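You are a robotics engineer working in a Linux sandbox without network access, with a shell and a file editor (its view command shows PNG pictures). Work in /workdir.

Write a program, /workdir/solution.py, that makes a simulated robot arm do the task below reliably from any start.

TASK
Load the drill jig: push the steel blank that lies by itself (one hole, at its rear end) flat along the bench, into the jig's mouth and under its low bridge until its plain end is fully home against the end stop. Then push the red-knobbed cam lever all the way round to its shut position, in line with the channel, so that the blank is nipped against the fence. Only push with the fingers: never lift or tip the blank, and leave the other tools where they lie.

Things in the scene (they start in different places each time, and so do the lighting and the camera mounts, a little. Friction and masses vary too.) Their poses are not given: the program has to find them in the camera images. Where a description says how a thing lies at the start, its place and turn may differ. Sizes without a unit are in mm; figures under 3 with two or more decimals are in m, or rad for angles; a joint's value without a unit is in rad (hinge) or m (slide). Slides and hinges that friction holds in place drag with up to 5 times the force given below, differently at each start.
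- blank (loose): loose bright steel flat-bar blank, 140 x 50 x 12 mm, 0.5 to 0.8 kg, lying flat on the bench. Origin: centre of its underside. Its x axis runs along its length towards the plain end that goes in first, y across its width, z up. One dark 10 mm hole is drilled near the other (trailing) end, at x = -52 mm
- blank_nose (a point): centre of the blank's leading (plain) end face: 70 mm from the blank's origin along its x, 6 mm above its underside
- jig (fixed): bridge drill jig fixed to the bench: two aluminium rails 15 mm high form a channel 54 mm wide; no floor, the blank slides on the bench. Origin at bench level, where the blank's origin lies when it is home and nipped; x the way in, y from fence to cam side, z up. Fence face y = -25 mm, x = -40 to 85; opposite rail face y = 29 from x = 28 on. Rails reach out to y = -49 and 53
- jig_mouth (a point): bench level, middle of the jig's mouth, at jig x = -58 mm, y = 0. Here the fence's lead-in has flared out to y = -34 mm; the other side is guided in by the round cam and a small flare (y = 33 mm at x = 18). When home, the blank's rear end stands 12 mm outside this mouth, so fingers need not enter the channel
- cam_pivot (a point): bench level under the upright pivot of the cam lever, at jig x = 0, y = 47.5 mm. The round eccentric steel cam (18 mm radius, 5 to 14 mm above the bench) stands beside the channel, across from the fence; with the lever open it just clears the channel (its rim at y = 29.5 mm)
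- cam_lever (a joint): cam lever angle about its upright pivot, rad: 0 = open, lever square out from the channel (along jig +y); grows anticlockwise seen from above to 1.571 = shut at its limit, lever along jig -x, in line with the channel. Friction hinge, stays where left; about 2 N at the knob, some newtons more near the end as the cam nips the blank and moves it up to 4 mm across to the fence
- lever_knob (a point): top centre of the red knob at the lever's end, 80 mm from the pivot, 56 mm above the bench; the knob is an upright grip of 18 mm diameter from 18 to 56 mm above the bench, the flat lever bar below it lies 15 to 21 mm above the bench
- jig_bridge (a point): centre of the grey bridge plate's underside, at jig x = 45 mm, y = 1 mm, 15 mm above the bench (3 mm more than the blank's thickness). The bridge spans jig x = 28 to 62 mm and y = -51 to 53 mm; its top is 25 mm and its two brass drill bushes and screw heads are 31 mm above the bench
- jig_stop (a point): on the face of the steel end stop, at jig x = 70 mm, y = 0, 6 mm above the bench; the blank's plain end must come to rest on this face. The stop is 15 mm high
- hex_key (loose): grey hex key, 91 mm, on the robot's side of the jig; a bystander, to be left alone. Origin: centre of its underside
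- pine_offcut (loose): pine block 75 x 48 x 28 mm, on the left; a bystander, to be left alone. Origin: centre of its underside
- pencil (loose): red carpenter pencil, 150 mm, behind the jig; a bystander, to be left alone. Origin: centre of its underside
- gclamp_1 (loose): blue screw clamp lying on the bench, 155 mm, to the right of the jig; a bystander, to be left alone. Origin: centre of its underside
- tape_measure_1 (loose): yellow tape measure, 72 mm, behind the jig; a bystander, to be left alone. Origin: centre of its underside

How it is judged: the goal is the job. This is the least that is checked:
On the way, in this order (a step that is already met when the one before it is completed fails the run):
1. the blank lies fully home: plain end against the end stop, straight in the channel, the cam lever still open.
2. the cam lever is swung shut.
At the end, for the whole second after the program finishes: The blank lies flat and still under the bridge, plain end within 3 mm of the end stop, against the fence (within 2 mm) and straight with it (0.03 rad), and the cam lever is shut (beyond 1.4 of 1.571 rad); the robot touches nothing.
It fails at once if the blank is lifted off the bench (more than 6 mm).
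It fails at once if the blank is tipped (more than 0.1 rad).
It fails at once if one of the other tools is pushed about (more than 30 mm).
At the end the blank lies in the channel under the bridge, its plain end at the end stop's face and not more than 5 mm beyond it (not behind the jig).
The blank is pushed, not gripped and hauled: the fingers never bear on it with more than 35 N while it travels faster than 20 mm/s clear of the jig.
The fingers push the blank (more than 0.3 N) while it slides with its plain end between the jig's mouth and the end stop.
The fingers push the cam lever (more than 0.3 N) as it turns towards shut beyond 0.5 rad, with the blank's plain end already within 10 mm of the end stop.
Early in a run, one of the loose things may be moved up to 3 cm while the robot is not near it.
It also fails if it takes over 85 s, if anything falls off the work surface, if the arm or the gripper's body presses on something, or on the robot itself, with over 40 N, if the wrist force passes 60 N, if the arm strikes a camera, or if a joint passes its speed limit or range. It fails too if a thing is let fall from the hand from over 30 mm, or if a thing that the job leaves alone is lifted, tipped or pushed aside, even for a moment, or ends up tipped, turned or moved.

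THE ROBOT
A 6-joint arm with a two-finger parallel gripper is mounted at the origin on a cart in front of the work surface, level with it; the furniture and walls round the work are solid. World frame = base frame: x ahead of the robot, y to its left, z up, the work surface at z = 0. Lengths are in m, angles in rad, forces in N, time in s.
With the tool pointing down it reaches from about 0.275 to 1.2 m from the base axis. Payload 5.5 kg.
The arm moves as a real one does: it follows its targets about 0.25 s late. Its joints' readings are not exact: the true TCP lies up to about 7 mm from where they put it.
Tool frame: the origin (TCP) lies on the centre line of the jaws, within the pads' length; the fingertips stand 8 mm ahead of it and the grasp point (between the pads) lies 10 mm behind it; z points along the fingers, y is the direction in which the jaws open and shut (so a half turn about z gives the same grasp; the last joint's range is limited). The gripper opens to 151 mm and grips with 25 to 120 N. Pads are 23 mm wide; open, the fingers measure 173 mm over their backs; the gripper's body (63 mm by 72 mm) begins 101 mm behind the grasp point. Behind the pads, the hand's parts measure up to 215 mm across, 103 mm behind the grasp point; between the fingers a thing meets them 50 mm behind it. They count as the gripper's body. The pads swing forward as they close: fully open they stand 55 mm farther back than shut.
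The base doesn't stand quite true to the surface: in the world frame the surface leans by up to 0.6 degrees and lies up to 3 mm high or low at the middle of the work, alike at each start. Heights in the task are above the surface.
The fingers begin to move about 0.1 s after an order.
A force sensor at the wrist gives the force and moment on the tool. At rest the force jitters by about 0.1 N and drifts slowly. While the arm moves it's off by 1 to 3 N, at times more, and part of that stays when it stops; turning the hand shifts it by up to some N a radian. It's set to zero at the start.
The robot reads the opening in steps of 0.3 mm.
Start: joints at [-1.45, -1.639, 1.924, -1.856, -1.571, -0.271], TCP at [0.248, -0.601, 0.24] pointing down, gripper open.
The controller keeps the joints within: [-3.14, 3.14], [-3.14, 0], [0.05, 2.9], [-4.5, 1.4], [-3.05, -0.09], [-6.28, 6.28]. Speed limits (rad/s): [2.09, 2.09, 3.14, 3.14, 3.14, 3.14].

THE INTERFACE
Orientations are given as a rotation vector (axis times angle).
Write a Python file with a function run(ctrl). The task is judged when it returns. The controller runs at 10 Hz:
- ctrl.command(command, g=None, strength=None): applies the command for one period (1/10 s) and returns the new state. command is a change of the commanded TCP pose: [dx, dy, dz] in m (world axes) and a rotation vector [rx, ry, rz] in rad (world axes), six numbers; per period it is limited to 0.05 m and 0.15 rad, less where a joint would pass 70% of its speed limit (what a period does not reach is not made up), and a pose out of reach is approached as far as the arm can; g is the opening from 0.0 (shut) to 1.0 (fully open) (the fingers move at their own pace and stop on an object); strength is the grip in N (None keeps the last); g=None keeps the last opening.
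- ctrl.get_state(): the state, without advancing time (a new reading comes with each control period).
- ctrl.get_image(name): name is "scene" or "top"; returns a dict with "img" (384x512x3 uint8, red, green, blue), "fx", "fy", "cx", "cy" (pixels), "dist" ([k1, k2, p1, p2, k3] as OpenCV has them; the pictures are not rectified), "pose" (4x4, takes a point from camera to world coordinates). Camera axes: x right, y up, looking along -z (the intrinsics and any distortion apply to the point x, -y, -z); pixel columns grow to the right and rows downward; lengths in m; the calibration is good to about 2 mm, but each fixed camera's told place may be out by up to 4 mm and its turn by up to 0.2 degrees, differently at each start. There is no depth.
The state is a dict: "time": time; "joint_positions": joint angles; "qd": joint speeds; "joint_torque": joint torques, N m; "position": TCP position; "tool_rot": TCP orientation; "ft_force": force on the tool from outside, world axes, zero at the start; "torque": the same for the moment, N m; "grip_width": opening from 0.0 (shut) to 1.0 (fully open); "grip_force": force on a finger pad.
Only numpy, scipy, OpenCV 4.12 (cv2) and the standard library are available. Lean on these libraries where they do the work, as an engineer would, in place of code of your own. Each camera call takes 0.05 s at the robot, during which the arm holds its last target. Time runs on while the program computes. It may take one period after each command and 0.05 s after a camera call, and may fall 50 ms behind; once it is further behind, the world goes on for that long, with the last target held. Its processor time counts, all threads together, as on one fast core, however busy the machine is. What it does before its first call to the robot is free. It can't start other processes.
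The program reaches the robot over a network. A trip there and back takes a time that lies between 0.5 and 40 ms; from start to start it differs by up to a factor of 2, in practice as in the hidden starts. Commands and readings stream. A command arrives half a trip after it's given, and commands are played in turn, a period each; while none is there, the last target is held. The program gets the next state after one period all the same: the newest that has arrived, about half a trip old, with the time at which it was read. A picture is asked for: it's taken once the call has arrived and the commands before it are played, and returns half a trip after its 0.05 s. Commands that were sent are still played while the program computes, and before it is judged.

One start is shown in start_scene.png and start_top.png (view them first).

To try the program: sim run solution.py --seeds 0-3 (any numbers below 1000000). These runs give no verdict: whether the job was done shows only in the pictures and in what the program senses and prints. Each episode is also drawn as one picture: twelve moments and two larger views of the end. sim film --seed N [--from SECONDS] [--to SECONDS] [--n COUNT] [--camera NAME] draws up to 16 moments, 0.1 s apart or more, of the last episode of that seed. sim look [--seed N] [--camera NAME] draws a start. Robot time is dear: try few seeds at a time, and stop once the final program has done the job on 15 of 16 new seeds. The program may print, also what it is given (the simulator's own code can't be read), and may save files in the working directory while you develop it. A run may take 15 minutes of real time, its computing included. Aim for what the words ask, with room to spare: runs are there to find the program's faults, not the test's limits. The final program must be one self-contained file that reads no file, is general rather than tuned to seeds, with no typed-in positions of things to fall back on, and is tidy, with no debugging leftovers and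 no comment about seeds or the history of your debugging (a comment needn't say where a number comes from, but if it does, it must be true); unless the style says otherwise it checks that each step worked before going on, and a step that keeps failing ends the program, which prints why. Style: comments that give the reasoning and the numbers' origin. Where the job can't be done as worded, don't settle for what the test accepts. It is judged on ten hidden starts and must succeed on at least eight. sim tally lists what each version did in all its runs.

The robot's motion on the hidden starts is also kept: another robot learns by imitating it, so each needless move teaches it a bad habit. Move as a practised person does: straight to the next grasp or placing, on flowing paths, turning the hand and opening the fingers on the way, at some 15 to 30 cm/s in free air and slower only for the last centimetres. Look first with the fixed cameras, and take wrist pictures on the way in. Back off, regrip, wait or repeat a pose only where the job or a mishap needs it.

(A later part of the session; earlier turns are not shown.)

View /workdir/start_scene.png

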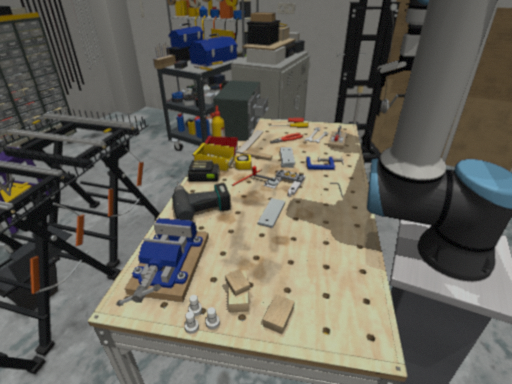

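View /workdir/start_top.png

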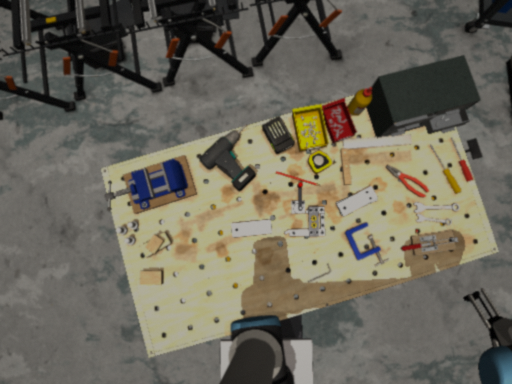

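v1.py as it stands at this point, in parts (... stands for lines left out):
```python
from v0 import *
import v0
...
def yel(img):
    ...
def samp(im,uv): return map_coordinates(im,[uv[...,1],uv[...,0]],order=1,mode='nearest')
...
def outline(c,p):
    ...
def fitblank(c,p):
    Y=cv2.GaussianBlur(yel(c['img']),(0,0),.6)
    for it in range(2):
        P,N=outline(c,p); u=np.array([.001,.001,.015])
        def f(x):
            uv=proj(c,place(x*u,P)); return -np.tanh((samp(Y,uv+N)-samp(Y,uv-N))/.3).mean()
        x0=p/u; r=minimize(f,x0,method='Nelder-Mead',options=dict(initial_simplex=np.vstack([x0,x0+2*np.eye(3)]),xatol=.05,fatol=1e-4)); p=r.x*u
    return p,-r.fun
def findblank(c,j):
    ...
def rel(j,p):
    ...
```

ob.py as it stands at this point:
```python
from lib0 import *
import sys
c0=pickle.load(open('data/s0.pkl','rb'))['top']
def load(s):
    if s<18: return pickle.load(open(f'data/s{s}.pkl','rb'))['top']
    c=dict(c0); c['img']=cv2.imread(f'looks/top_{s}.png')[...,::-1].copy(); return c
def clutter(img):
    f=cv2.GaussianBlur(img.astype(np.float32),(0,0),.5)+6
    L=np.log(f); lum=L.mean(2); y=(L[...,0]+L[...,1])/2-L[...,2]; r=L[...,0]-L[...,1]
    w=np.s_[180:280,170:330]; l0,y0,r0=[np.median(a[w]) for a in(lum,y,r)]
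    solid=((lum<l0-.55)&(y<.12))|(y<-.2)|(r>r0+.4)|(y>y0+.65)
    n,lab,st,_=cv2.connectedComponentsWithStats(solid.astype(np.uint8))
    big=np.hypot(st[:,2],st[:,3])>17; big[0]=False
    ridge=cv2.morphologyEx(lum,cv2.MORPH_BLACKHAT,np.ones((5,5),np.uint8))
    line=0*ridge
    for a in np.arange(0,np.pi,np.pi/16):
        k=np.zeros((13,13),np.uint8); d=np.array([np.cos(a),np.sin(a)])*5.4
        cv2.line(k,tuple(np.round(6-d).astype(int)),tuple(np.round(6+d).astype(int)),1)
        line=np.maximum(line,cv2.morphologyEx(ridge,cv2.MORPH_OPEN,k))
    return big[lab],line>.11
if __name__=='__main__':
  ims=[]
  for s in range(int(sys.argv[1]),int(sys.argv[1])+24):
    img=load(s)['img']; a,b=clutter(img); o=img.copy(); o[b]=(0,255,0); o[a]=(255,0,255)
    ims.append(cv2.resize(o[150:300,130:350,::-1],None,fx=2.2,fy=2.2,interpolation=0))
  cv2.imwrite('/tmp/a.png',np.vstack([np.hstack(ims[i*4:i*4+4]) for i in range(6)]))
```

```bash
cd /workdir; cat > solution.py <<'E'
"""Load the drill jig: push the blank home, then push the cam lever shut.

Two fingers held a little apart and set against one face of the blank push it
like a bulldozer blade: as long as the line of the pushing force passes between
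them, the blank moves rigidly with the hand.  So the blank is steered from its
rear end along a gentle curve into the channel.  Where it lies too far off the
channel's line for that, it is first pushed across by a long side.

Plane poses are (x, y, heading) and hand poses (x, y, z, heading), in m and rad.
Pushes are planned in the jig's frame.
"""
from collections import deque, namedtuple

import cv2
import numpy as np
from scipy.ndimage import map_coordinates
from scipy.optimize import differential_evolution, minimize
from scipy.spatial.transform import Rotation

MM = 0.001

# ---- The things, from the task's description unless noted -------------------
HALF_LENGTH, HALF_WIDTH, THICKNESS = 70 * MM, 25 * MM, 12 * MM
BLANK_CORNERS = np.array([[x, y, z] for x in (-HALF_LENGTH, HALF_LENGTH)
                          for y in (-HALF_WIDTH, HALF_WIDTH) for z in (0, THICKNESS)])
BLANK_HOLE = np.array([-52 * MM, 0, THICKNESS])
MOUTH_X = -58 * MM
PIVOT = np.array([0, 47.5 * MM])
LEVER_LENGTH, KNOB_RADIUS, KNOB_TOP, SHUT = 80 * MM, 9 * MM, 56 * MM, 1.571
# The jig's dark spots (two bush bores, then ten screw heads) and the outline of
# the plate under the cam were measured in averaged top pictures.
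JIG_SPOTS = MM * np.array([
    [45, 12, 31], [45, -12, 31], [77, 16, 18], [77, -12, 18], [75, 42, 18], [75, -38, 18],
    [35, 40, 29], [55, 40, 29], [35, -38, 29], [55, -38, 29], [-25, -38, 18], [-22, 69, 6]])
JIG_OUTLINES = [MM * np.array(corners) for corners in (
    [[-58, -34], [-40, -25], [85, -25], [85, -51], [-40, -51], [-58, -41]],    # fence
    [[-30, 30], [85, 30], [85, 53], [18, 53], [18, 76], [-30, 76]],            # cam side
    [[28, -51], [85, -51], [85, 53], [28, 53]])]                               # bridge, stop

# ---- The hand ---------------------------------------------------------------
FULL_OPENING = 151 * MM
PAD_HALF_WIDTH, PAD_THICKNESS = 11.5 * MM, 11 * MM
LINKS_BEYOND_PADS = 32 * MM   # 215 mm across the links at 151 mm opening
SENSOR_TO_TIPS = 0.31         # measured wrist moment per newton of sideways push
END_OPENING = 24 * MM         # fingers span 46 mm of the 50 mm end face
SIDE_OPENING = 80 * MM        # 102 mm of the 140 mm side: room for 19 mm of error
LEVER_OPENING = 4 * MM        # one 26 mm face that the knob cannot pass through
PUSH_HEIGHT = 4 * MM          # fingertips above the bench: 8 mm of overlap with the blank
LEVER_HEIGHT = 38 * MM        # well above the lever bar (21 mm), 18 mm of overlap with the knob
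STAND_OFF = 15 * MM           # landing gap: 7 mm of arm error plus the cameras' error

# ---- Pushing mechanics ------------------------------------------------------
# Friction torque over friction force of the sliding blank, from test pushes.
FRICTION_RADIUS = 53 * MM
# Pushed at the middle of its rear end, the blank turns about a point this far
# ahead of its centre.  That point never slides sideways, like a car's fixed axle.
AXLE = FRICTION_RADIUS ** 2 / HALF_LENGTH
MAX_CURVATURE = 1 / 0.12      # needs a pad friction of AXLE / 0.12 = 0.33; tests gave over 0.5
MAX_SIDE_ARM = 36 * MM        # force line within the 51 mm half span, less the hand's error
MAX_SIDE_DRIFT = 0.4          # sliding along the side per unit across, again within pad friction
LEAD_IN = 8 * MM              # each push starts straight while the first touch is being felt
LANE_Y = 1.5 * MM             # the blank's centre has 0 to 4 mm of play in the channel
GATE_X = MOUTH_X - HALF_LENGTH    # the blank's centre when its nose is in the mouth

# ---- Motion -----------------------------------------------------------------
PERIOD = 0.1
FREE_SPEED, PUSH_SPEED, CHANNEL_SPEED, MEET_SPEED = 0.28, 0.10, 0.05, 0.025
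ACCELERATION, TURN_RATE = 0.5, 1.2
# Hard contacts are stiff (about 40 N/mm on the bench) and the arm runs on for
# some 0.2 s after one is felt, so the last millimetres are crept.
BENCH_CREEP, STOP_CREEP, LEVER_CREEP = 0.004, 0.006, 0.008
JAM_FORCE = 10.0              # free sliding takes 1 to 3 N
MAX_PUSHES = 6


class Failed(Exception):
    """A step of the job cannot be done; the message says why."""


# ============================== Geometry =====================================

def place(pose, points):
    """Points (x, y, and z or heading untouched) from a pose's frame to its parent's."""
    pose, points = np.asarray(pose, float), np.asarray(points, float)
    c, s = np.cos(pose[..., 2]), np.sin(pose[..., 2])
    x = pose[..., 0] + c * points[..., 0] - s * points[..., 1]
    y = pose[..., 1] + s * points[..., 0] + c * points[..., 1]
    rest = [points[..., 2] + 0 * x] if points.shape[-1] == 3 else []
    return np.stack([x, y] + rest, -1)


def compose(pose, local):
    """A pose given in another pose's frame, in that pose's parent frame."""
    out = place(pose, local)
    out[..., 2] += np.asarray(pose)[..., 2]
    return out


def relative(frame, pose):
    """A pose as seen from another."""
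    x, y = place([0, 0, -frame[2]], pose[:2] - frame[:2])
    return np.array([x, y, wrap(pose[2] - frame[2])])


def wrap(angle, period=2 * np.pi):
    return (angle + period / 2) % period - period / 2


def direction(angle):
    return np.array([np.cos(angle), np.sin(angle)])


def lever_frame(angle):
    """Pose of the knob in the jig's frame; its -x axis points the way to shut."""
    angle = np.asarray(angle, float)
    return np.stack([PIVOT[0] - LEVER_LENGTH * np.sin(angle),
                     PIVOT[1] + LEVER_LENGTH * np.cos(angle), angle], -1)


def bench_level(x, y):
    """World z of the bench: the base's lean, alike at each start, fitted to touches."""
    return 0.003 + 0.0 * x + 0.005 * y


def tip_reach(opening):
    """How far the fingertips stand ahead of the TCP.

    The pads swing on links; 80 mm links give the stated 55 mm of retreat at
    full opening, and touches at two openings agreed.
    """
    link = 80 * MM
    return 8 * MM - link + np.sqrt(link ** 2 - (opening / 2) ** 2)


def distances(points):
    """Distance along a polyline at each of its points."""
    return np.r_[0, np.cumsum(np.linalg.norm(np.diff(points, axis=0), axis=1))]


def interpolate(at, knots, rows):
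    return np.stack([np.interp(at, knots, column) for column in rows.T], -1)


def rounded(points, radius):
    """A polyline of hand poses with its corners rounded off by parabolas."""
    points = np.asarray(points, float)
    u = np.linspace(0, 1, 12)[:, None]
    out = [points[:1]]
    for before, corner, after in zip(points, points[1:], points[2:]):
        a, b = (corner + (end - corner) * min(0.5, radius / (np.linalg.norm((end - corner)[:3]) + 1e-9))
                for end in (before, after))
        out.append((1 - u) ** 2 * a + 2 * u * (1 - u) * corner + u ** 2 * b)
    return np.vstack(out + [points[-1:]])


# =============================== Vision ======================================

class View:
    """One picture, with the cues that are read from it.

    The cues are logarithms of ratios, so they hold in shadow and in any light.
    """

    def __init__(self, shot, shift=(0.0, 0.0)):
        self.shot = shot
        self.shift = np.asarray(shift, float)    # correction of the camera's told place
        red, green, blue = cv2.split(cv2.log(shot["img"].astype(np.float32) + 10))
        self.light = (red + green + blue) / 3
        self.yellow = cv2.GaussianBlur((red + green) / 2 - blue, (0, 0), 0.6)    # wood, not steel
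        self.red = cv2.GaussianBlur(red - green, (0, 0), 0.8)
        self.spots = (cv2.GaussianBlur(self.light, (0, 0), 1.8)
                      - cv2.GaussianBlur(self.light, (0, 0), 0.6))               # small and dark

    def project(self, points):
        """Pixels of points given as world x, y and height above the bench."""
        shot = self.shot
        world = np.array(points, float)
        world[..., 2] += bench_level(world[..., 0], world[..., 1])
        world[..., :2] -= self.shift
        seen = (world - shot["pose"][:3, 3]) @ shot["pose"][:3, :3]
        x, y = -seen[..., 0] / seen[..., 2], seen[..., 1] / seen[..., 2]
        k1, k2, p1, p2, k3 = shot["dist"]
        r2 = x * x + y * y
        radial = 1 + r2 * (k1 + r2 * (k2 + r2 * k3))
        return np.stack([
            shot["cx"] + shot["fx"] * (x * radial + 2 * p1 * x * y + p2 * (r2 + 2 * x * x)),
            shot["cy"] + shot["fy"] * (y * radial + 2 * p2 * x * y + p1 * (r2 + 2 * y * y))], -1)

    def read(self, cue, points):
        return sample(cue, self.project(points))

    def rectify(self, cue, grid, height):
        """A cue as a plan of the plane at this height above the bench."""
        x, y = np.meshgrid(grid.xs, grid.ys)
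        pixels = self.project(place(grid.frame, np.stack([x, y, height + 0 * x], -1)))
        return cv2.remap(cue, pixels.astype(np.float32), None, cv2.INTER_LINEAR)


class Grid:
    """A rectangle of square cells in some frame on the bench."""

    def __init__(self, frame, x_range, y_range, cell):
        self.frame, self.cell = np.asarray(frame, float), cell
        self.xs, self.ys = np.arange(*x_range, cell), np.arange(*y_range, cell)

    def cells(self, points):
        return (points[..., :2] - [self.xs[0], self.ys[0]]) / self.cell


def sample(image, pixels):
    return map_coordinates(image, [pixels[..., 1], pixels[..., 0]], order=1, mode="nearest")


def sweep(grid, probes, angles):
    """World pose at which a pattern of (plan, point) probes reads the highest sum."""
    margin = int(max(np.hypot(*point[:2]) for _, point in probes) / grid.cell) + 1
    rows, columns = len(grid.ys) - 2 * margin, len(grid.xs) - 2 * margin
    points = np.array([point[:2] for _, point in probes])
    best, best_pose = -np.inf, None
    for angle in angles:
        total = np.zeros((rows, columns), np.float32)
        offsets = margin + np.rint(place([0, 0, angle], points) / grid.cell).astype(int)
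        for (plan, _), (i, j) in zip(probes, offsets):
            total += plan[j:j + rows, i:i + columns]
        _, peak, _, (i, j) = cv2.minMaxLoc(total)
        if peak > best:
            best, best_pose = peak, [grid.xs[i + margin], grid.ys[j + margin], angle]
    return compose(grid.frame, best_pose)


def polish(score, pose):
    """The nearby pose with the highest score, and that score."""
    unit = np.array([MM, MM, 0.015])    # steps that move a 70 mm lever alike
    fit = minimize(lambda step: -score(pose + step * unit), np.zeros(3), method="Nelder-Mead",
                   options=dict(initial_simplex=np.vstack([np.zeros(3), 2 * np.eye(3)]),
                                xatol=0.1, fatol=np.inf))
    return pose + fit.x * unit, -fit.fun


def find_jig(top):
    """The jig's pose from its pattern of dark spots, searched for over the arm's workspace."""
    grid = Grid([0, 0, 0], (0.15, 1.0), (-0.65, 0.65), 2.5 * MM)
    spots = np.clip(top.rectify(top.spots, grid, 24 * MM), 0, 0.12)
    dark, plain = cv2.dilate(spots, np.ones((3, 3), np.uint8)), -spots
    # Bare metal between the spots tells the jig from a bin of small parts.
    bare = MM * np.array([[-8, -38], [5, -38], [18, -38], [77, 2], [77, 29], [77, -25]])
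    centre = np.array([35 * MM, 5 * MM, 0])
    probes = [(dark, p - centre) for p in JIG_SPOTS] + [(plain, p - centre[:2]) for p in bare]
    rough = compose(sweep(grid, probes, np.arange(-np.pi, np.pi, 0.05)), -centre)
    pose, _ = polish(lambda p: top.read(top.spots, place(p, JIG_SPOTS)).sum(), rough)
    if np.sum(top.read(top.spots, place(pose, JIG_SPOTS)) > 0.05) < 9:
        raise Failed("the jig was not found in the top picture")
    return pose


def blank_score(views, near):
    """A function that rates blank poses near this one, about 1 for each clear, whole view.

    It adds up the step from grey steel to yellow wood along the silhouette, and
    the darkness of the hole.  Hidden stretches of the outline add nothing.
    """
    outlines = []
    for view in views:
        pixels = view.project(place(near, BLANK_CORNERS))
        hull = cv2.convexHull(pixels.astype(np.float32), returnPoints=False).ravel()
        points, normals = [], []
        for a, b in zip(hull, np.roll(hull, -1)):
            du, dv = pixels[b] - pixels[a]
            length = np.hypot(du, dv)
            for along in np.arange(1.5, length - 1.4):    # corners are blurred
                points.append(BLANK_CORNERS[a] + (BLANK_CORNERS[b] - BLANK_CORNERS[a]) * along / length)
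                normals.append([dv / length, -du / length])
        outlines.append((view, np.array(points + [BLANK_HOLE]), np.array(normals)))

    def score(pose):
        total = 0.0
        for view, points, normals in outlines:
            pixels = view.project(place(pose, points))
            outside, inside = sample(view.yellow, np.stack([pixels[:-1] + normals, pixels[:-1] - normals]))
            hole = sample(view.spots, pixels[-1:])[0]
            total += 1.6 * np.tanh((outside - inside) / 0.3).mean() + 0.2 * np.tanh(hole / 0.3)
        return total
    return score


def fit_blank(views, guess):
    return polish(blank_score(views, guess), guess)


def sweep_blank(views, grid, angles):
    """Rough pose of a grey patch of the blank's size with wood all round it."""
    wood = sum(np.clip(view.rectify(view.yellow, grid, THICKNESS), 0, 0.25) for view in views)
    wood = cv2.blur(wood, (3, 3))
    steel = -wood
    inner = [(x, y) for x in np.linspace(-62, 62, 7) for y in (-17, 17)] + [(-62, 0), (62, 0)] * 2
    outer = [(x, y) for x in np.linspace(-62, 62, 6) for y in (-35, 35)] + [
        (x, y) for x in (-80, 80) for y in (-17, 0, 17)]
    probes = [(steel, MM * np.array(p)) for p in inner] + [(wood, MM * np.array(p)) for p in outer]
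    return sweep(grid, probes, angles)


def find_blank(top, scene, jig):
    """The blank's pose as each camera has it.

    Only the bench in front of the jig is searched: the stack of drilled plates
    lies behind it, and only from the front can a blank be pushed in.
    """
    grid = Grid(jig, (-0.70, 0.02), (-0.45, 0.45), 4 * MM)
    rough = sweep_blank([top, scene], grid, np.arange(-np.pi / 2, np.pi / 2, 0.08))
    # The cameras differ by up to 12 mm, more than a single fit can bridge.
    starts = [compose(rough, [x, y, 0]) for x in (-4 * MM, 4 * MM) for y in (-3 * MM, 3 * MM)]
    in_scene, seen = max((fit_blank([scene], start) for start in starts), key=lambda fit: fit[1])
    if seen < 0.3:
        raise Failed("no blank was found in front of the jig")
    hole_end = max((0, np.pi), key=lambda turn: scene.read(
        cv2.dilate(scene.spots, np.ones((3, 3), np.uint8)), place(in_scene + [0, 0, turn], [BLANK_HOLE])))
    in_scene, _ = fit_blank([scene], in_scene + [0, 0, hole_end])
    # Glare can wash the outline out of the top picture, but never the hole; so
    # the heading is held and only the place is sought.
    score = blank_score([top], in_scene)
    steps = np.arange(-15, 16, 3) * MM
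    start = max((in_scene + [x, y, 0] for x in steps for y in steps), key=score)
    in_top, _ = polish(lambda p: score(p) - 20 * (p[2] - in_scene[2]) ** 2, start)
    return in_top, in_scene


def track_blank(views, last):
    """The blank's pose when it may have gone up to 4 cm from where it is thought to be."""
    grid = Grid(last, (-0.13, 0.13), (-0.13, 0.13), 3 * MM)
    near = fit_blank(views, last)
    rough = sweep_blank(views, grid, np.arange(-0.42, 0.43, 0.07))
    if not has_moved(near[0], rough):
        return near
    far = fit_blank(views, rough)
    return far if far[1] > near[1] + 0.1 else near


def has_moved(before, after):
    x, y, turn = relative(before, after)
    return np.hypot(x, y) > 5 * MM or abs(turn) > 0.06


def find_lever(views, jig):
    """The lever's angle: where on its arc the red knob stands."""
    angles = np.arange(-0.3, SHUT + 0.3, 0.005)
    axis = np.array([[0, 0, z * MM] for z in range(26, 56, 4)])
    points = place(compose(jig, lever_frame(angles))[:, None], axis)
    redness = sum(view.read(view.red, points).mean(1) for view in views)
    if redness.max() - np.median(redness) < 0.4:
        raise Failed("the lever's red knob was not found")
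    return angles[redness.argmax()]


def find_clutter(top, usual):
    """Picture masks of bulky things, and of thin things and the flanks of wooden ones.

    `usual` gives a cue's value on the bare bench.  Wood keeps its hue in shadow,
    and the bench's holes are too small (6 pixels) for either mask.
    """
    yellow = usual(top.yellow)
    odd = (((top.light < usual(top.light) - 0.55) & (top.yellow < max(0.1, 0.45 * yellow)))    # black
           | (top.yellow < -0.2) | (top.yellow > yellow + 0.6) | (top.red > usual(top.red) + 0.35))
    _, labels, stats, _ = cv2.connectedComponentsWithStats(odd.astype(np.uint8))
    bulky = odd & (np.hypot(stats[:, cv2.CC_STAT_WIDTH], stats[:, cv2.CC_STAT_HEIGHT]) > 17)[labels]

    ridges = cv2.morphologyEx(cv2.GaussianBlur(top.light, (0, 0), 0.5), cv2.MORPH_BLACKHAT,
                              np.ones((5, 5), np.uint8))
    lines = np.zeros_like(ridges)
    for angle in np.arange(0, np.pi, np.pi / 16):    # dark lines of 4 cm or more
        stroke = np.zeros((13, 13), np.uint8)
        end = np.rint(5.4 * direction(angle)).astype(int)
        cv2.line(stroke, tuple(6 - end), tuple(6 + end), 1)
        lines = np.maximum(lines, cv2.morphologyEx(ridges, cv2.MORPH_OPEN, stroke))
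    thin = (lines > 0.16).astype(np.uint8)
    for _ in range(8):    # follow them round corners, as along the hex key's short arm
        thin = cv2.dilate(thin, np.ones((3, 3), np.uint8)) & (ridges > 0.12)
    return bulky, thin > 0


class Surroundings:
    """Distance maps, in the jig's frame, of all that the blank and the hand must miss."""

    def __init__(self, top, jig, blank, lever):
        self.grid = grid = Grid(jig, (-0.70, 0.15), (-0.45, 0.45), 2 * MM)
        front = Grid(jig, (-0.35, -0.05), (-0.12, 0.12), 10 * MM)
        bulky, thin = (top.rectify(mask.astype(np.float32), grid, 5 * MM) > 0.5 for mask in
                       find_clutter(top, lambda cue: np.median(top.rectify(cue, front, 0))))
        knob = lever_frame(lever)
        bar = place(knob, MM * np.array([[-9, 9], [9, 9], [9, -80], [-9, -80]]))
        grip = place(knob, KNOB_RADIUS * np.array([[-1, 1], [1, 1], [1, -1], [-1, -1]]))
        self.jig = self._distance(self._draw(JIG_OUTLINES + [bar]))
        # The jig and the blank, with their own shadows, are known and no clutter.
        own = self._draw([place(blank, BLANK_CORNERS[[0, 2, 6, 4], :2])])
        other = (self._distance(own) > 18 * MM) & (self.jig > 22 * MM)
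        self.clutter = self._distance((bulky | thin) & other)
        self.anything = np.minimum(self.clutter, self.jig)
        self.tall = self._distance(bulky & other | self._draw([grip]))

    def _draw(self, polygons):
        mask = np.zeros((len(self.grid.ys), len(self.grid.xs)), np.uint8)
        for polygon in polygons:
            cv2.fillPoly(mask, [np.rint(self.grid.cells(polygon)).astype(np.int32)], 1)
        return mask > 0

    def _distance(self, mask):
        return self.grid.cell * cv2.distanceTransform((~mask).astype(np.uint8), cv2.DIST_L2, 5)

    def gap(self, distance, poses, discs):
        """Least gap, at each pose, of a body made of discs (x, y, radius)."""
        cells = np.rint(self.grid.cells(place(poses[..., None, :], discs[:, :2]))).astype(int)
        rows, columns = distance.shape
        found = distance[cells[..., 1].clip(0, rows - 1), cells[..., 0].clip(0, columns - 1)]
        return (found - discs[:, 2]).min(-1)


# ============================== Planning =====================================

# path: the blank's poses; hold: the hand's pose on the blank, facing the way it pushes.
Push = namedtuple("Push", "path hold opening")

END_HOLD = np.array([-HALF_LENGTH - PAD_HALF_WIDTH, 0, 0])
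BLANK_DISCS = MM * np.array([[x, 0, 25] for x in (-45, -22, 0, 22, 45)]
                            + [[x, y, 11] for x in (-61, 61) for y in (-16, 16)])


def side_hold(side):
    return np.array([0, side * (HALF_WIDTH + PAD_HALF_WIDTH), -side * np.pi / 2])


def side_paths(start, side, length, arm_first, arm_last, drift, steps):
    """Blank poses of pushes on its left (+1) or right (-1) side, one row per push.

    The line of force meets the side `arm` from its middle, which sets the rate
    of turn; `drift` is the motion along the blank per unit across it.
    """
    u = (np.arange(steps) + 0.5) / steps
    arm = arm_first[:, None] * (1 - u) + arm_last[:, None] * u
    step = length[:, None] / steps
    turn = -side * step * (arm + HALF_WIDTH * drift[:, None]) / FRICTION_RADIUS ** 2
    heading = start[2] + np.cumsum(turn, 1) - turn / 2
    along, across = step * drift[:, None], -side * step
    moves = np.stack([along * np.cos(heading) - across * np.sin(heading),
                      along * np.sin(heading) + across * np.cos(heading), turn], -1)
    lead = compose(start, [0, -side * LEAD_IN, 0])
    first = np.broadcast_to([start, lead], (len(length), 2, 3))
    return np.concatenate([first, lead + np.cumsum(moves, 1)], 1)


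def end_paths(starts, handle_out, handle_in, steps):
    """Blank poses of pushes on its rear end as far as the gate, and their sharpest curvatures.

    The axle point follows a cubic Bezier curve and the blank points along it.
    """
    first = place(starts, [AXLE + LEAD_IN, 0])
    last = np.array([GATE_X + AXLE, LANE_Y])
    span = np.linalg.norm(last - first, axis=1)
    second = first + (handle_out * span * direction(starts[:, 2])).T
    third = last - (handle_in * span)[:, None] * [1, 0]
    a, b, c = first[:, None], second[:, None], third[:, None]
    u = np.linspace(0, 1, steps + 1)[:, None]
    axle = (1 - u) ** 3 * a + 3 * u * (1 - u) ** 2 * b + 3 * u ** 2 * (1 - u) * c + u ** 3 * last
    tangent = (1 - u) ** 2 * (b - a) + 2 * u * (1 - u) * (c - b) + u ** 2 * (last - c)
    heading = np.arctan2(tangent[..., 1], tangent[..., 0])
    curvature = np.abs(wrap(np.diff(heading))) / (np.linalg.norm(np.diff(axle, axis=1), axis=2) + 1e-9)
    poses = compose(np.dstack([axle, heading]), [-AXLE, 0, 0])
    return np.concatenate([starts[:, None], poses], 1), curvature.max(1)


def crowding(world, paths, hold, opening):
    """For each push, how far it eats into the room wanted round the blank and the hand.

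    0 is ample room and 1 the least that the errors of cameras and arm allow.
    """
    hands = compose(paths, hold)
    hands = np.concatenate([compose(hands[:, :1], [-STAND_OFF, 0, 0]), hands], 1)
    pads = np.array([[x, y * (opening + PAD_THICKNESS) / 2, 8 * MM]
                     for x in (-6 * MM, 6 * MM) for y in (-1, 1)])
    links = np.array([[0, y * (opening / 2 + LINKS_BEYOND_PADS - 16 * MM), 18 * MM] for y in (-1, 0, 1)])
    worst = []
    for distance, poses, discs, least, ample in (
            (world.clutter, paths, BLANK_DISCS, 5 * MM, 25 * MM),
            (world.jig, paths, BLANK_DISCS, 1 * MM, 8 * MM),
            (world.anything, hands, pads, 7 * MM, 25 * MM),
            (world.tall, hands, links, 3 * MM, 20 * MM)):
        gap = world.gap(distance, poses, discs)
        if poses is paths:    # the blank may always leave a tight place
            least = np.minimum(least, gap[:, :1] - 2 * MM)
        worst.append(((ample - gap) / (ample - least)).max(1).clip(0))
    return np.array(worst)


def plan_end_push(world, blank):
    """The push from the rear end into the mouth, or None if the blank can't be steered there."""
    if blank[0] > GATE_X - 30 * MM and abs(blank[1] - LANE_Y) < 4 * MM and abs(blank[2]) < 0.06:
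        # Already in the lane: the flares of the jig do the rest.
        path = [blank, compose(blank, [LEAD_IN, 0, 0]), [blank[0] + 30 * MM, LANE_Y, 0]]
        return Push(np.array(path), END_HOLD, END_OPENING)
    handle_out, handle_in = (h.ravel() for h in np.meshgrid(*[np.linspace(0.15, 0.6, 10)] * 2))
    paths, curvature = end_paths(np.tile(blank, (len(handle_out), 1)), handle_out, handle_in, 40)
    crowd = crowding(world, paths, END_HOLD, END_OPENING)
    allowed = (curvature < MAX_CURVATURE) & (crowd.max(0) < 1)
    if not allowed.any():
        return None
    cost = (curvature / MAX_CURVATURE) ** 2 + (crowd ** 2).sum(0)
    return Push(paths[np.where(allowed, cost, np.inf).argmin()], END_HOLD, END_OPENING)


def plan_side_push(world, blank):
    """The short, easy side push after which the push from the end is gentlest."""
    def cost(choice, side):
        length, arm_first, arm_last, drift = choice
        paths = side_paths(blank, side, *choice, 10)
        third = np.full(len(length), 1 / 3)
        onward, curvature = end_paths(paths[:, -1], third, third, 10)
        # Steering must be left over to take out the side push's own error, some
        # 4 mm: a cubic needs a curvature of 6 * offset / run ** 2 for that.
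        run = np.maximum(GATE_X - LEAD_IN - paths[:, -1, 0], 5 * MM)
        steering = (curvature + 6 * 4 * MM / run ** 2) / MAX_CURVATURE
        now = crowding(world, paths, side_hold(side), SIDE_OPENING)
        later = crowding(world, onward, END_HOLD, END_OPENING)
        effort = (arm_first ** 2 + arm_last ** 2) / MAX_SIDE_ARM ** 2 / 2 + (drift / MAX_SIDE_DRIFT) ** 2
        return (3 * length + 0.3 * effort + 3 * np.log1p(steering ** 2)
                + (now ** 2).sum(0) + 20 * (now.max(0) > 1) + (later ** 2).sum(0) + 2 * (later.max(0) > 1))

    bounds = [(0, 0.35), (-MAX_SIDE_ARM, MAX_SIDE_ARM), (-MAX_SIDE_ARM, MAX_SIDE_ARM),
              (-MAX_SIDE_DRIFT, MAX_SIDE_DRIFT)]
    # Far off the line only the outer side can help; near it, either may.
    sides = (1, -1) if abs(blank[1]) < 50 * MM else (np.sign(blank[1]),)
    fit, side = min(((differential_evolution(cost, bounds, args=(side,), popsize=15, maxiter=25, rng=0,
                                             vectorized=True, updating="deferred", polish=False), side)
                     for side in sides), key=lambda result: result[0].fun)
    paths = side_paths(blank, side, *fit.x[:, None], 40)
    if crowding(world, paths, side_hold(side), SIDE_OPENING).max() > 1:
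        raise Failed("there is no room to push the blank without touching something else")
    return Push(paths[0], side_hold(side), SIDE_OPENING)


def plan_push(world, blank):
    lane = np.array([[GATE_X, LANE_Y, 0]])
    if world.gap(world.clutter, lane, BLANK_DISCS)[0] < 0:
        raise Failed("another tool lies in front of the jig's mouth, and it is to be left alone")
    if abs(blank[2]) > np.pi / 2:
        raise Failed("the blank's plain end points away from the jig")
    return plan_end_push(world, blank) or plan_side_push(world, blank)


# =============================== The arm =====================================

class Arm:
    """The arm with its tool pointing down, moved along paths of hand poses."""

    def __init__(self, ctrl):
        self.ctrl = ctrl
        self.states = deque([ctrl.get_state()], maxlen=6)
        axes = Rotation.from_rotvec(self.states[-1]["tool_rot"]).as_matrix()
        self.target = np.r_[self.position, np.arctan2(axes[1, 0], axes[0, 0])]
        self.opening = FULL_OPENING
        self.speed = 0.0

    @property
    def position(self):
        return self.states[-1]["position"]

    def force(self):
        return self.states[-1]["ft_force"]

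    def recent(self, reading):
        """A reading's level just now, to measure a contact from: the sensor's zero wanders."""
        return np.median([state[reading] for state in self.states], axis=0)

    def light_force(self, zero_moment):
        """Level force on the fingertips from the wrist moment, ten times quieter than the force."""
        moment = self.states[-1]["torque"] - zero_moment
        return np.array([-moment[1], moment[0]]) / SENSOR_TO_TIPS

    def step(self, target):
        change = target - self.target
        self.states.append(self.ctrl.command([*change[:3], 0, 0, change[3]], g=self.opening / FULL_OPENING))
        self.target = np.array(target)
        self.speed = np.linalg.norm(change[:3]) / PERIOD

    def settle(self, periods=3):
        """Let the arm, which runs 0.25 s late, catch up."""
        for _ in range(periods):
            self.step(self.target)

    def schedule(self, path, speed, end_speed=0.0):
        """Hand poses, one for each period, along a path with bounded acceleration.

        `speed` is a number, or a function of the distance that is left.
        """
        knots = distances(path * [1, 1, 1, 0.02])    # a turn on the spot has some length too
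        along = np.linspace(0, knots[-1], max(3, int(knots[-1] / (0.5 * MM))))
        poses = interpolate(along, knots, path)
        limit = np.minimum(speed(knots[-1] - along) if callable(speed) else speed,
                           TURN_RATE / (np.abs(np.gradient(poses[:, 3], along)) + 1e-6))
        limit[0], limit[-1] = min(limit[0], self.speed), min(limit[-1], end_speed)
        gain = 2 * ACCELERATION * along
        squared = np.minimum(np.minimum.accumulate(limit ** 2 - gain) + gain,
                             np.minimum.accumulate((limit ** 2 + gain)[::-1])[::-1] - gain)
        pace = np.sqrt(squared.clip(0))
        times = np.r_[0, np.cumsum(2 * np.diff(along) / (pace[1:] + pace[:-1]))]
        return interpolate(np.linspace(0, times[-1], int(times[-1] / PERIOD) + 2)[1:], times, poses)

    def back_off(self, offset):
        """Relieve a hard contact at once, by a step back from where the hand really is."""
        self.step(np.r_[self.position + offset, self.target[3]])
        self.speed = 0.0


def easing(fast, slow, slow_stretch):
    """A speed law that is down to `slow` for the last stretch of a path.

    Speed falls in proportion to the distance left, gently enough for the late
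    arm to have slowed down as well when it gets there.
    """
    return lambda left: np.clip((left - slow_stretch) / 0.25, slow, fast)


# =============================== The job =====================================

class Job:
    def __init__(self, ctrl):
        self.ctrl = ctrl
        self.arm = Arm(ctrl)
        self.shifts = {"top": np.zeros(2), "scene": np.zeros(2)}
        # What the arm reads at a place, less what the cameras say: learnt by touch.
        self.bias = np.zeros(3)
        self.bench_felt = False
        self.facing = None    # the way the fingers last pushed

    # ---- Looking ----

    def shoot(self, *names):
        return [(name, self.ctrl.get_image(name)) for name in names or self.shifts]

    def views(self, shots):
        return [View(shot, self.shifts[name]) for name, shot in shots]

    def survey(self):
        top, scene = self.views(self.shoot())
        self.jig = find_jig(top)
        in_top, in_scene = find_blank(top, scene, self.jig)
        # The cameras' mount errors are independent: make them meet half way.
        half = (in_scene - in_top)[:2] / 2
        top.shift = self.shifts["top"] = half
        scene.shift = self.shifts["scene"] = -half
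        self.jig[:2] += half
        self.blank = relative(self.jig, fit_blank([top, scene], in_top + [*half, 0])[0])
        self.lever = find_lever([top, scene], self.jig)
        if self.lever > 0.8:
            raise Failed("the cam lever is not open")
        self.world = Surroundings(top, self.jig, self.blank, self.lever)

    def update_blank(self, shots):
        """Take the blank's pose from new pictures, if they show it; say whether it had moved."""
        pose, seen = track_blank(self.views(shots), compose(self.jig, self.blank))
        if seen < 0.35:
            return False
        pose = relative(self.jig, pose)
        moved = has_moved(self.blank, pose)
        self.blank = pose
        return moved

    # ---- Moving ----

    def hand(self, poses, height, opening):
        """Arm targets for hand poses in the jig's frame, fingertips at a height above the bench."""
        x, y, heading = compose(self.jig, np.atleast_2d(poses)).T
        z = bench_level(x, y) + height + tip_reach(opening)
        # The hand is the same after a half turn: take the nearer way round.
        heading = heading - heading[0] + self.arm.target[3] + wrap(heading[0] - self.arm.target[3], np.pi)
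        targets = np.stack([x, y, z, heading], -1) + [*self.bias, 0]
        return targets if np.ndim(poses) > 1 else targets[0]

    def departure(self, z):
        """Way points that leave the last contact backwards, so as not to drag it up, and rise to z."""
        if self.facing is None:
            return [self.arm.target]
        clear = self.arm.target - [*(8 * MM * self.facing), 0, 0]
        self.facing = None
        return [self.arm.target, clear, np.r_[clear[:2], max(z, clear[2]), clear[3]]]

    def route(self, pose, over, height, opening):
        """A flowing path that crosses at fingertip height `over` and comes straight down."""
        above = self.hand(pose, over, opening)
        return rounded(self.departure(above[2]) + [above, self.hand(pose, height, opening)], 0.06)

    def fly(self, targets, opening):
        """Follow targets in free air, setting the fingers once they are clear of the bench."""
        arm = self.arm
        for target in targets:
            if arm.position[2] - tip_reach(opening) > bench_level(*target[:2]) + self.bias[2] + 8 * MM:
                arm.opening = opening
            arm.step(target)
            if np.linalg.norm(arm.force()) > 30:
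                raise Failed("the hand ran into something")

    def land(self, push):
        """Bring the fingers down behind the face to be pushed; False if the blank has moved."""
        arm = self.arm
        pose = compose(compose(push.path[0], push.hold), [-STAND_OFF, 0, 0])
        if self.bench_felt:
            # A short hop, which has only the blank to clear.
            path = self.route(pose, 32 * MM, PUSH_HEIGHT, push.opening)
            self.fly(arm.schedule(path, easing(FREE_SPEED, MEET_SPEED, 0)), push.opening)
            arm.settle(2)
            return True

        # The first way in crosses the jig and the tools.  The bench's height is
        # only known to the arm's 7 mm, and the blank is too thin for that.
        doubt = 8 * MM
        path = self.route(pose, 0.12, -doubt, push.opening)
        targets = arm.schedule(path, easing(FREE_SPEED, BENCH_CREEP, 2 * doubt), BENCH_CREEP)
        left = distances(targets[::-1, :3])[::-1]
        # Look again as late as the hand still leaves the blank in view.
        look, feel = np.sum(left > 0.14), np.sum(left > 2 * doubt + 15 * MM)
        self.fly(targets[:look], push.opening)
        shots = self.shoot()
        self.fly(targets[look:look + 1], push.opening)
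        if self.update_blank(shots):
            return False
        self.fly(targets[look + 1:feel], push.opening)
        for target in targets[feel:]:
            zero = arm.recent("ft_force")
            arm.step(target)
            if arm.force()[2] - zero[2] > 4:
                break
        else:
            raise Failed("the fingers did not meet the bench")
        self.bias[2] = arm.position[2] - self.hand(pose, 0, push.opening)[2]
        arm.back_off([0, 0, PUSH_HEIGHT])
        if self.bias[2] > doubt + 2 * MM:
            raise Failed("the fingers came down on something beside the blank")
        self.bench_felt = True
        arm.step(self.hand(pose, PUSH_HEIGHT, push.opening))
        arm.step(arm.target)
        return True

    def meet(self, pose, height):
        """Go forward to where `pose` says the fingers touch, and on until they do.

        Where they do touch corrects the arm's bias in that direction.
        """
        arm = self.arm
        self.facing = direction(self.jig[2] + pose[2])
        expected = self.hand(pose, height, arm.opening)
        beyond = expected + [*(STAND_OFF * self.facing), 0, 0]
        zero = arm.states[-1]["torque"]
        for target in arm.schedule(np.array([arm.target, beyond]), MEET_SPEED, MEET_SPEED):
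            before = arm.position
            arm.step(target)
            if -arm.light_force(zero) @ self.facing > 0.4:
                late = ((before + arm.position) / 2 - expected[:3])[:2] @ self.facing
                self.bias[:2] += late * self.facing
                return True
        return False

    def onward(self, poses, height):
        """Arm path from the present target along hand poses, less those that it has passed."""
        path = self.hand(poses, height, self.arm.opening)
        ahead = (path[:, :2] - self.arm.target[:2]) @ self.facing > 2 * MM
        ahead[-1] = True
        return np.vstack([self.arm.target, path[ahead.argmax():]])

    # ---- The steps ----

    def push_side(self, push):
        arm = self.arm
        hands = compose(push.path, push.hold)
        zero = arm.recent("ft_force")
        for target in arm.schedule(self.onward(hands, PUSH_HEIGHT), PUSH_SPEED):
            arm.step(target)
            if np.linalg.norm(arm.force() - zero) > JAM_FORCE:
                arm.back_off([*(-2 * MM * self.facing), 0])
                raise Failed("the blank ran into something while being pushed across")
        arm.settle()
        self.facing = direction(self.jig[2] + hands[-1, 2])
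        self.blank = push.path[-1]

    def push_end(self, push):
        """Steer the blank into the channel and on to the end stop; False if it isn't home."""
        arm = self.arm
        doubt = 4 * MM    # of the stop's place, now that the blank's end has been felt
        plan = np.vstack([push.path, [doubt + 2 * MM, LANE_Y, 0]])
        path = self.onward(compose(plan, push.hold), PUSH_HEIGHT)
        home = self.hand(push.hold, PUSH_HEIGHT, push.opening)
        inward, across = direction(self.jig[2]), direction(self.jig[2] + np.pi / 2)
        last_stretch = easing(CHANNEL_SPEED, STOP_CREEP, 2 * doubt + 2 * MM)
        targets = arm.schedule(path, lambda left: np.minimum(
            PUSH_SPEED, last_stretch(left) + (left + GATE_X).clip(0) / 0.8), STOP_CREEP)

        # The top camera sees the blank's front half past the wrist.  What it
        # shows is taken out by a trim (sideways, turn) that is fed in slowly.
        looks = [x for x in (GATE_X - 90 * MM, GATE_X - 20 * MM) if x > plan[0, 0] - 30 * MM]
        trim, wanted, shots = np.zeros(2), np.zeros(2), None
        trims = [[plan[0, 0], 0, 0]]    # the trim in force at each x of the blank
        zero = arm.recent("ft_force")
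        for before, target in zip(np.vstack([arm.target, targets]), targets):
            travel = np.linalg.norm((target - before)[:2])
            trim += np.clip(wanted - trim, *np.outer([-travel, travel], [0.15, 1.5]))
            trims.append([self.blank_x(target, plan), *trim])
            swing = -(AXLE - push.hold[0]) * trim[1]    # the turn is about the axle point
            arm.step(target + [*((trim[0] + swing) * across), 0, trim[1]])
            self.facing = direction(arm.target[3] + np.pi * round(
                (self.jig[2] - arm.target[3]) / np.pi))
            x = self.blank_x(arm.position, plan)
            expected = interpolate(x, plan[:, 0], plan)
            if np.linalg.norm((arm.force() - zero)[:2]) > JAM_FORCE:
                short = (home[:2] - arm.position[:2]) @ inward
                arm.back_off([*(-3 * MM * self.facing), 0])
                self.blank = expected
                return abs(short) < doubt + 2 * MM
            if shots:
                error = self.steering_error(shots, plan, shot_at)
                shots = None
                if error is not None:
                    wanted = interpolate(shot_at[0], np.array(trims)[:, 0], np.array(trims)[:, 1:]) - error
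                    if np.abs(wanted[0] - trim[0]) > 0.15 * (GATE_X + 25 * MM - x) or abs(error[1]) > 0.15:
                        arm.settle()
                        self.blank = expected + [0, *error]
                        return False
            elif looks and x > max(looks[0], plan[0, 0] + LEAD_IN):
                shots, shot_at = self.shoot("top"), expected
                looks = [look for look in looks if look > x + 30 * MM]
        arm.settle()
        self.blank = plan[-1]
        return False

    def blank_x(self, hand, plan):
        """Jig x that the blank has reached on its plan when the hand is at this place."""
        hand_x = relative(self.jig, np.r_[hand[:2] - self.bias[:2], 0])[0]
        return np.interp(hand_x, place(plan, END_HOLD[:2])[:, 0], plan[:, 0])

    def steering_error(self, shots, plan, expected):
        """The blank's error from its plan (sideways at the axle, turn); None if it isn't seen."""
        pose, seen = fit_blank(self.views(shots), compose(self.jig, expected))
        if seen < 0.25:
            return None
        axle = compose(relative(self.jig, pose), [AXLE, 0, 0])
        axles = compose(plan, [AXLE, 0, 0])
        return (axle - interpolate(axle[0], axles[:, 0], axles))[1:]

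    def load_blank(self):
        for _ in range(MAX_PUSHES):
            push = plan_push(self.world, self.blank)
            if not self.land(push):
                continue
            if self.meet(compose(push.path[0], push.hold), PUSH_HEIGHT):
                if push.opening == SIDE_OPENING:
                    self.push_side(push)
                elif self.push_end(push):
                    return
            self.update_blank(self.shoot())
        raise Failed("the blank was not home after %d pushes" % MAX_PUSHES)

    def swing_lever(self):
        """Push the knob round its arc, the hand turning with it, until the lever's limit is felt."""
        arm = self.arm
        hold = np.array([KNOB_RADIUS + PAD_HALF_WIDTH, 0, np.pi])
        touching = compose(lever_frame(self.lever), hold)
        path = self.route(compose(touching, [-STAND_OFF, 0, 0]), KNOB_TOP + 25 * MM, LEVER_HEIGHT, LEVER_OPENING)
        self.fly(arm.schedule(path, easing(FREE_SPEED, MEET_SPEED, 0)), LEVER_OPENING)
        arm.settle(2)
        zero = arm.force()
        if self.meet(touching, LEVER_HEIGHT):
            doubt = 9 * MM    # the hand's place across the channel may not have been felt
            hands = compose(lever_frame(np.linspace(self.lever, SHUT + 0.15, 60)), hold)
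            slow = 0.15 * np.hypot(LEVER_LENGTH, hold[0]) + doubt
            path = self.onward(hands, LEVER_HEIGHT)
            for target in arm.schedule(path, easing(PUSH_SPEED, LEVER_CREEP, slow), LEVER_CREEP):
                self.facing = direction(self.jig[2] + hands[0, 2] + target[3] - path[1, 3])
                arm.step(target)
                # Hinge friction takes up to 10 N and the nip some more; the limit takes more still.
                if -(arm.force() - zero)[:2] @ self.facing > 22:
                    arm.back_off([*(-3 * MM * self.facing), 0])
                    break
        self.withdraw()

    def withdraw(self):
        """Leave the last contact and rise clear of the knob."""
        arm = self.arm
        top = bench_level(*arm.target[:2]) + 0.11
        way = self.departure(top)
        way[-1] = np.r_[way[-1][:2], max(top, way[-1][2]) + MM, way[-1][3]]
        for target in arm.schedule(rounded([arm.target] + way[1:] if len(way) > 1 else [arm.target] + way, 0.06),
                                   FREE_SPEED):
            arm.step(target)
        arm.settle(2)

    def shut_lever(self):
        for _ in range(3):
            self.swing_lever()
            views = self.views(self.shoot("scene"))
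            self.lever = find_lever(views, self.jig)
            if self.lever > SHUT - 0.1:
                return
        raise Failed("the cam lever stays at %.2f rad" % self.lever)


def run(ctrl):
    job = Job(ctrl)
    try:
        job.survey()
        job.load_blank()
        job.shut_lever()
        print("The blank is home and the lever is shut (seen at %.2f rad)." % job.lever)
    except Failed as reason:
        print("Stopped: %s." % reason)
        job.withdraw()
E
cat > off.py <<'E'
import sys,time,pickle,numpy as np,cv2
import solution as S
np.set_printoptions(linewidth=200,suppress=True)
class C:
    def __init__(s,d): s.d=d
    def get_state(s): return dict(position=np.array([.248,-.6,.24]),tool_rot=np.array([-2.611,1.7465,0]))
    def get_image(s,n): return s.d[n]
def draw(job,pushes,top):
    g=job.world.grid; v=S.View(top,job.shifts['top'])
    im=v.rectify(top['img'],g,.012)[...,::-1].copy()
    im[job.world.clutter==0]=(0,255,0); im[job.world.tall==0]=(255,0,255); im[(job.world.jig>0)&(job.world.jig<.0025)]=(0,0,255)
    for p,col in zip(pushes,[(255,0,0),(0,0,200),(0,128,0),(0,0,0)]):
        for q in list(p.path[::8])+[p.path[-1]]:
            cv2.polylines(im,[np.rint(g.cells(S.place(q,S.BLANK_CORNERS[[0,2,6,4],:2]))).astype(np.int32)],True,col)
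        for q in (S.compose(S.compose(p.path[0],p.hold),[-.015,0,0]),S.compose(p.path[-1],p.hold)):
            for s in(-1,1):
                a=p.opening/2;cv2.fillPoly(im,[np.rint(g.cells(S.place(q,[[-.0115,s*a],[.0115,s*a],[.0115,s*(a+.011)],[-.0115,s*(a+.011)]]))).astype(np.int32)],col)
    return im[::-1][70:380,50:420]
ims=[]
for f in sys.argv[1:]:
    d=pickle.load(open(f,'rb')); job=S.Job(C(d)); t=time.process_time(); P=[]
    try:
        job.survey(); t1=time.process_time(); b=job.blank; msg=''
        for i in range(4):
            t2=time.process_time();p=S.plan_push(job.world,b); P.append(p); b=p.path[-1]
            cr=S.crowding(job.world,p.path[None],p.hold,p.opening).ravel().round(2)
            if p.opening==S.END_OPENING:
                ax=S.compose(p.path,[S.AXLE,0,0]); msg+=' END R=%d %s'%(1e3/np.max(abs(np.diff(ax[:,2]))/np.diff(S.distances(ax[:,:2]))),cr); break
            msg+=' side->%s %s %.2fs'%((b*[1e3,1e3,57.3]).round(),cr,time.process_time()-t2)
    except S.Failed as e: msg+=' FAIL '+str(e)
    print(f,(job.blank*[1e3,1e3,57.3]).round(1),'lev %.2f'%job.lever,(job.shifts['top']*2e3).round(1),'%.2fs'%(t1-t),msg)
    ims.append(draw(job,P,d['top']))
while len(ims)%5: ims.append(ims[0]*0)
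cv2.imwrite('/tmp/a.png',np.vstack([np.hstack(ims[i:i+5]) for i in range(0,len(ims),5)]))
E
OMP_NUM_THREADS=1 python3 off.py $(for s in $(seq 0 17); do echo data/s$s.pkl; done)
```

View /tmp/a.png

```text
data/s0.pkl [-424.2   21.1   32.3] lev 0.18 [-8.5 -0.6] 1.11s  END R=124 [0.   0.   0.15 0.68]
data/s1.pkl [-180.4  -83.    -9. ] lev 0.20 [3.4 3.2] 0.66s  side->[-202.    1.    0.] [0. 0. 0. 0.] 0.21s END R=17304 [0. 0. 0. 0.]
data/s2.pkl [-377.6  -26.7  -16.6] lev 0.11 [-6.1  8.4] 0.58s  END R=153 [0.   0.   0.19 0.  ]
data/s3.pkl [-321.5   28.   -26.4] lev 0.26 [2.5 3.6] 0.61s  END R=154 [0.   0.   0.79 0.  ]
data/s4.pkl [-108.1  -91.7   -8.5] lev 0.29 [ 4.2 -4.2] 0.58s  side->[-107.  -84.   -8.] [0. 0. 0. 0.] 0.14s side->[-106.  -60.  -17.] [0. 1. 0. 0.] 0.25s FAIL there is no room to push the blank without touching something else
data/s5.pkl [-418.1   75.8  -24.6] lev 0.03 [ 4.7 -0.8] 1.34s  side->[-428.   54.  -17.] [0. 0. 0. 0.] 0.21s END R=884 [0.   0.   0.03 0.  ]
data/s6.pkl [-254.8   42.9   -7.9] lev 0.22 [3.2 0.8] 0.59s  END R=120 [0. 0. 0. 0.]
data/s7.pkl [-218.9   50.    21.4] lev 0.27 [-4.4  3.5] 0.58s  side->[-215.    2.   -0.] [0. 0. 0. 0.] 0.37s END R=14057 [0. 0. 0. 0.]
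data/s8.pkl [-375.3  122.2  -11.6] lev 0.05 [ 5.  -0.5] 0.62s  END R=163 [0. 0. 0. 0.]
data/s9.pkl [-358.8  219.9   25.2] lev -0.00 [-8.7  1.6] 0.60s  FAIL another tool lies in front of the jig's mouth, and it is to be left alone
data/s10.pkl [-281.   -82.1   24.3] lev 0.13 [-1.9  0.9] 0.69s  END R=140 [0. 0. 0. 0.]
data/s11.pkl [-310.7 -232.2   19.7] lev 0.35 [2.4 2.2] 0.63s  side->[-335. -169.   59.] [0. 0. 0. 0.] 0.21s END R=244 [0.   0.   0.3  0.14]
data/s12.pkl [-199.6    2.3  -22.2] lev 0.33 [-1.5 -5.6] 0.64s  side->[-196.   23.  -16.] [0. 0. 0. 0.] 0.39s END R=223 [0. 0. 0. 0.]
data/s13.pkl [-251.2  -78.2  -30.6] lev 0.31 [-4.5 -1.1] 0.57s  side->[-234.    1.    0.] [0. 0. 0. 0.] 0.20s END R=21359 [0. 0. 0. 0.]
data/s14.pkl [-166.4  184.3  -26.1] lev 0.17 [ 2.7 -0.2] 0.63s  FAIL there is no room to push the blank without touching something else
data/s15.pkl [-176.4   51.    10.1] lev 0.17 [-3.6 -0.6] 0.63s  side->[-189.    1.    0.] [0. 0. 0. 0.] 0.21s END R=3208 [0. 0. 0. 0.]
data/s16.pkl [-189.6   32.4   23.3] lev 0.01 [ 0.  10.2] 0.60s  side->[-189.   -8.    7.] [0.   0.   0.32 0.  ] 0.42s END R=395 [0. 0. 0. 0.]
data/s17.pkl [-219.9  -25.9   -3.7] lev 0.25 [7.  1.4] 1.75s  side->[-220.    1.    0.] [0. 0. 0. 0.] 0.51s END R=38766 [0. 0. 0. 0.]
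```

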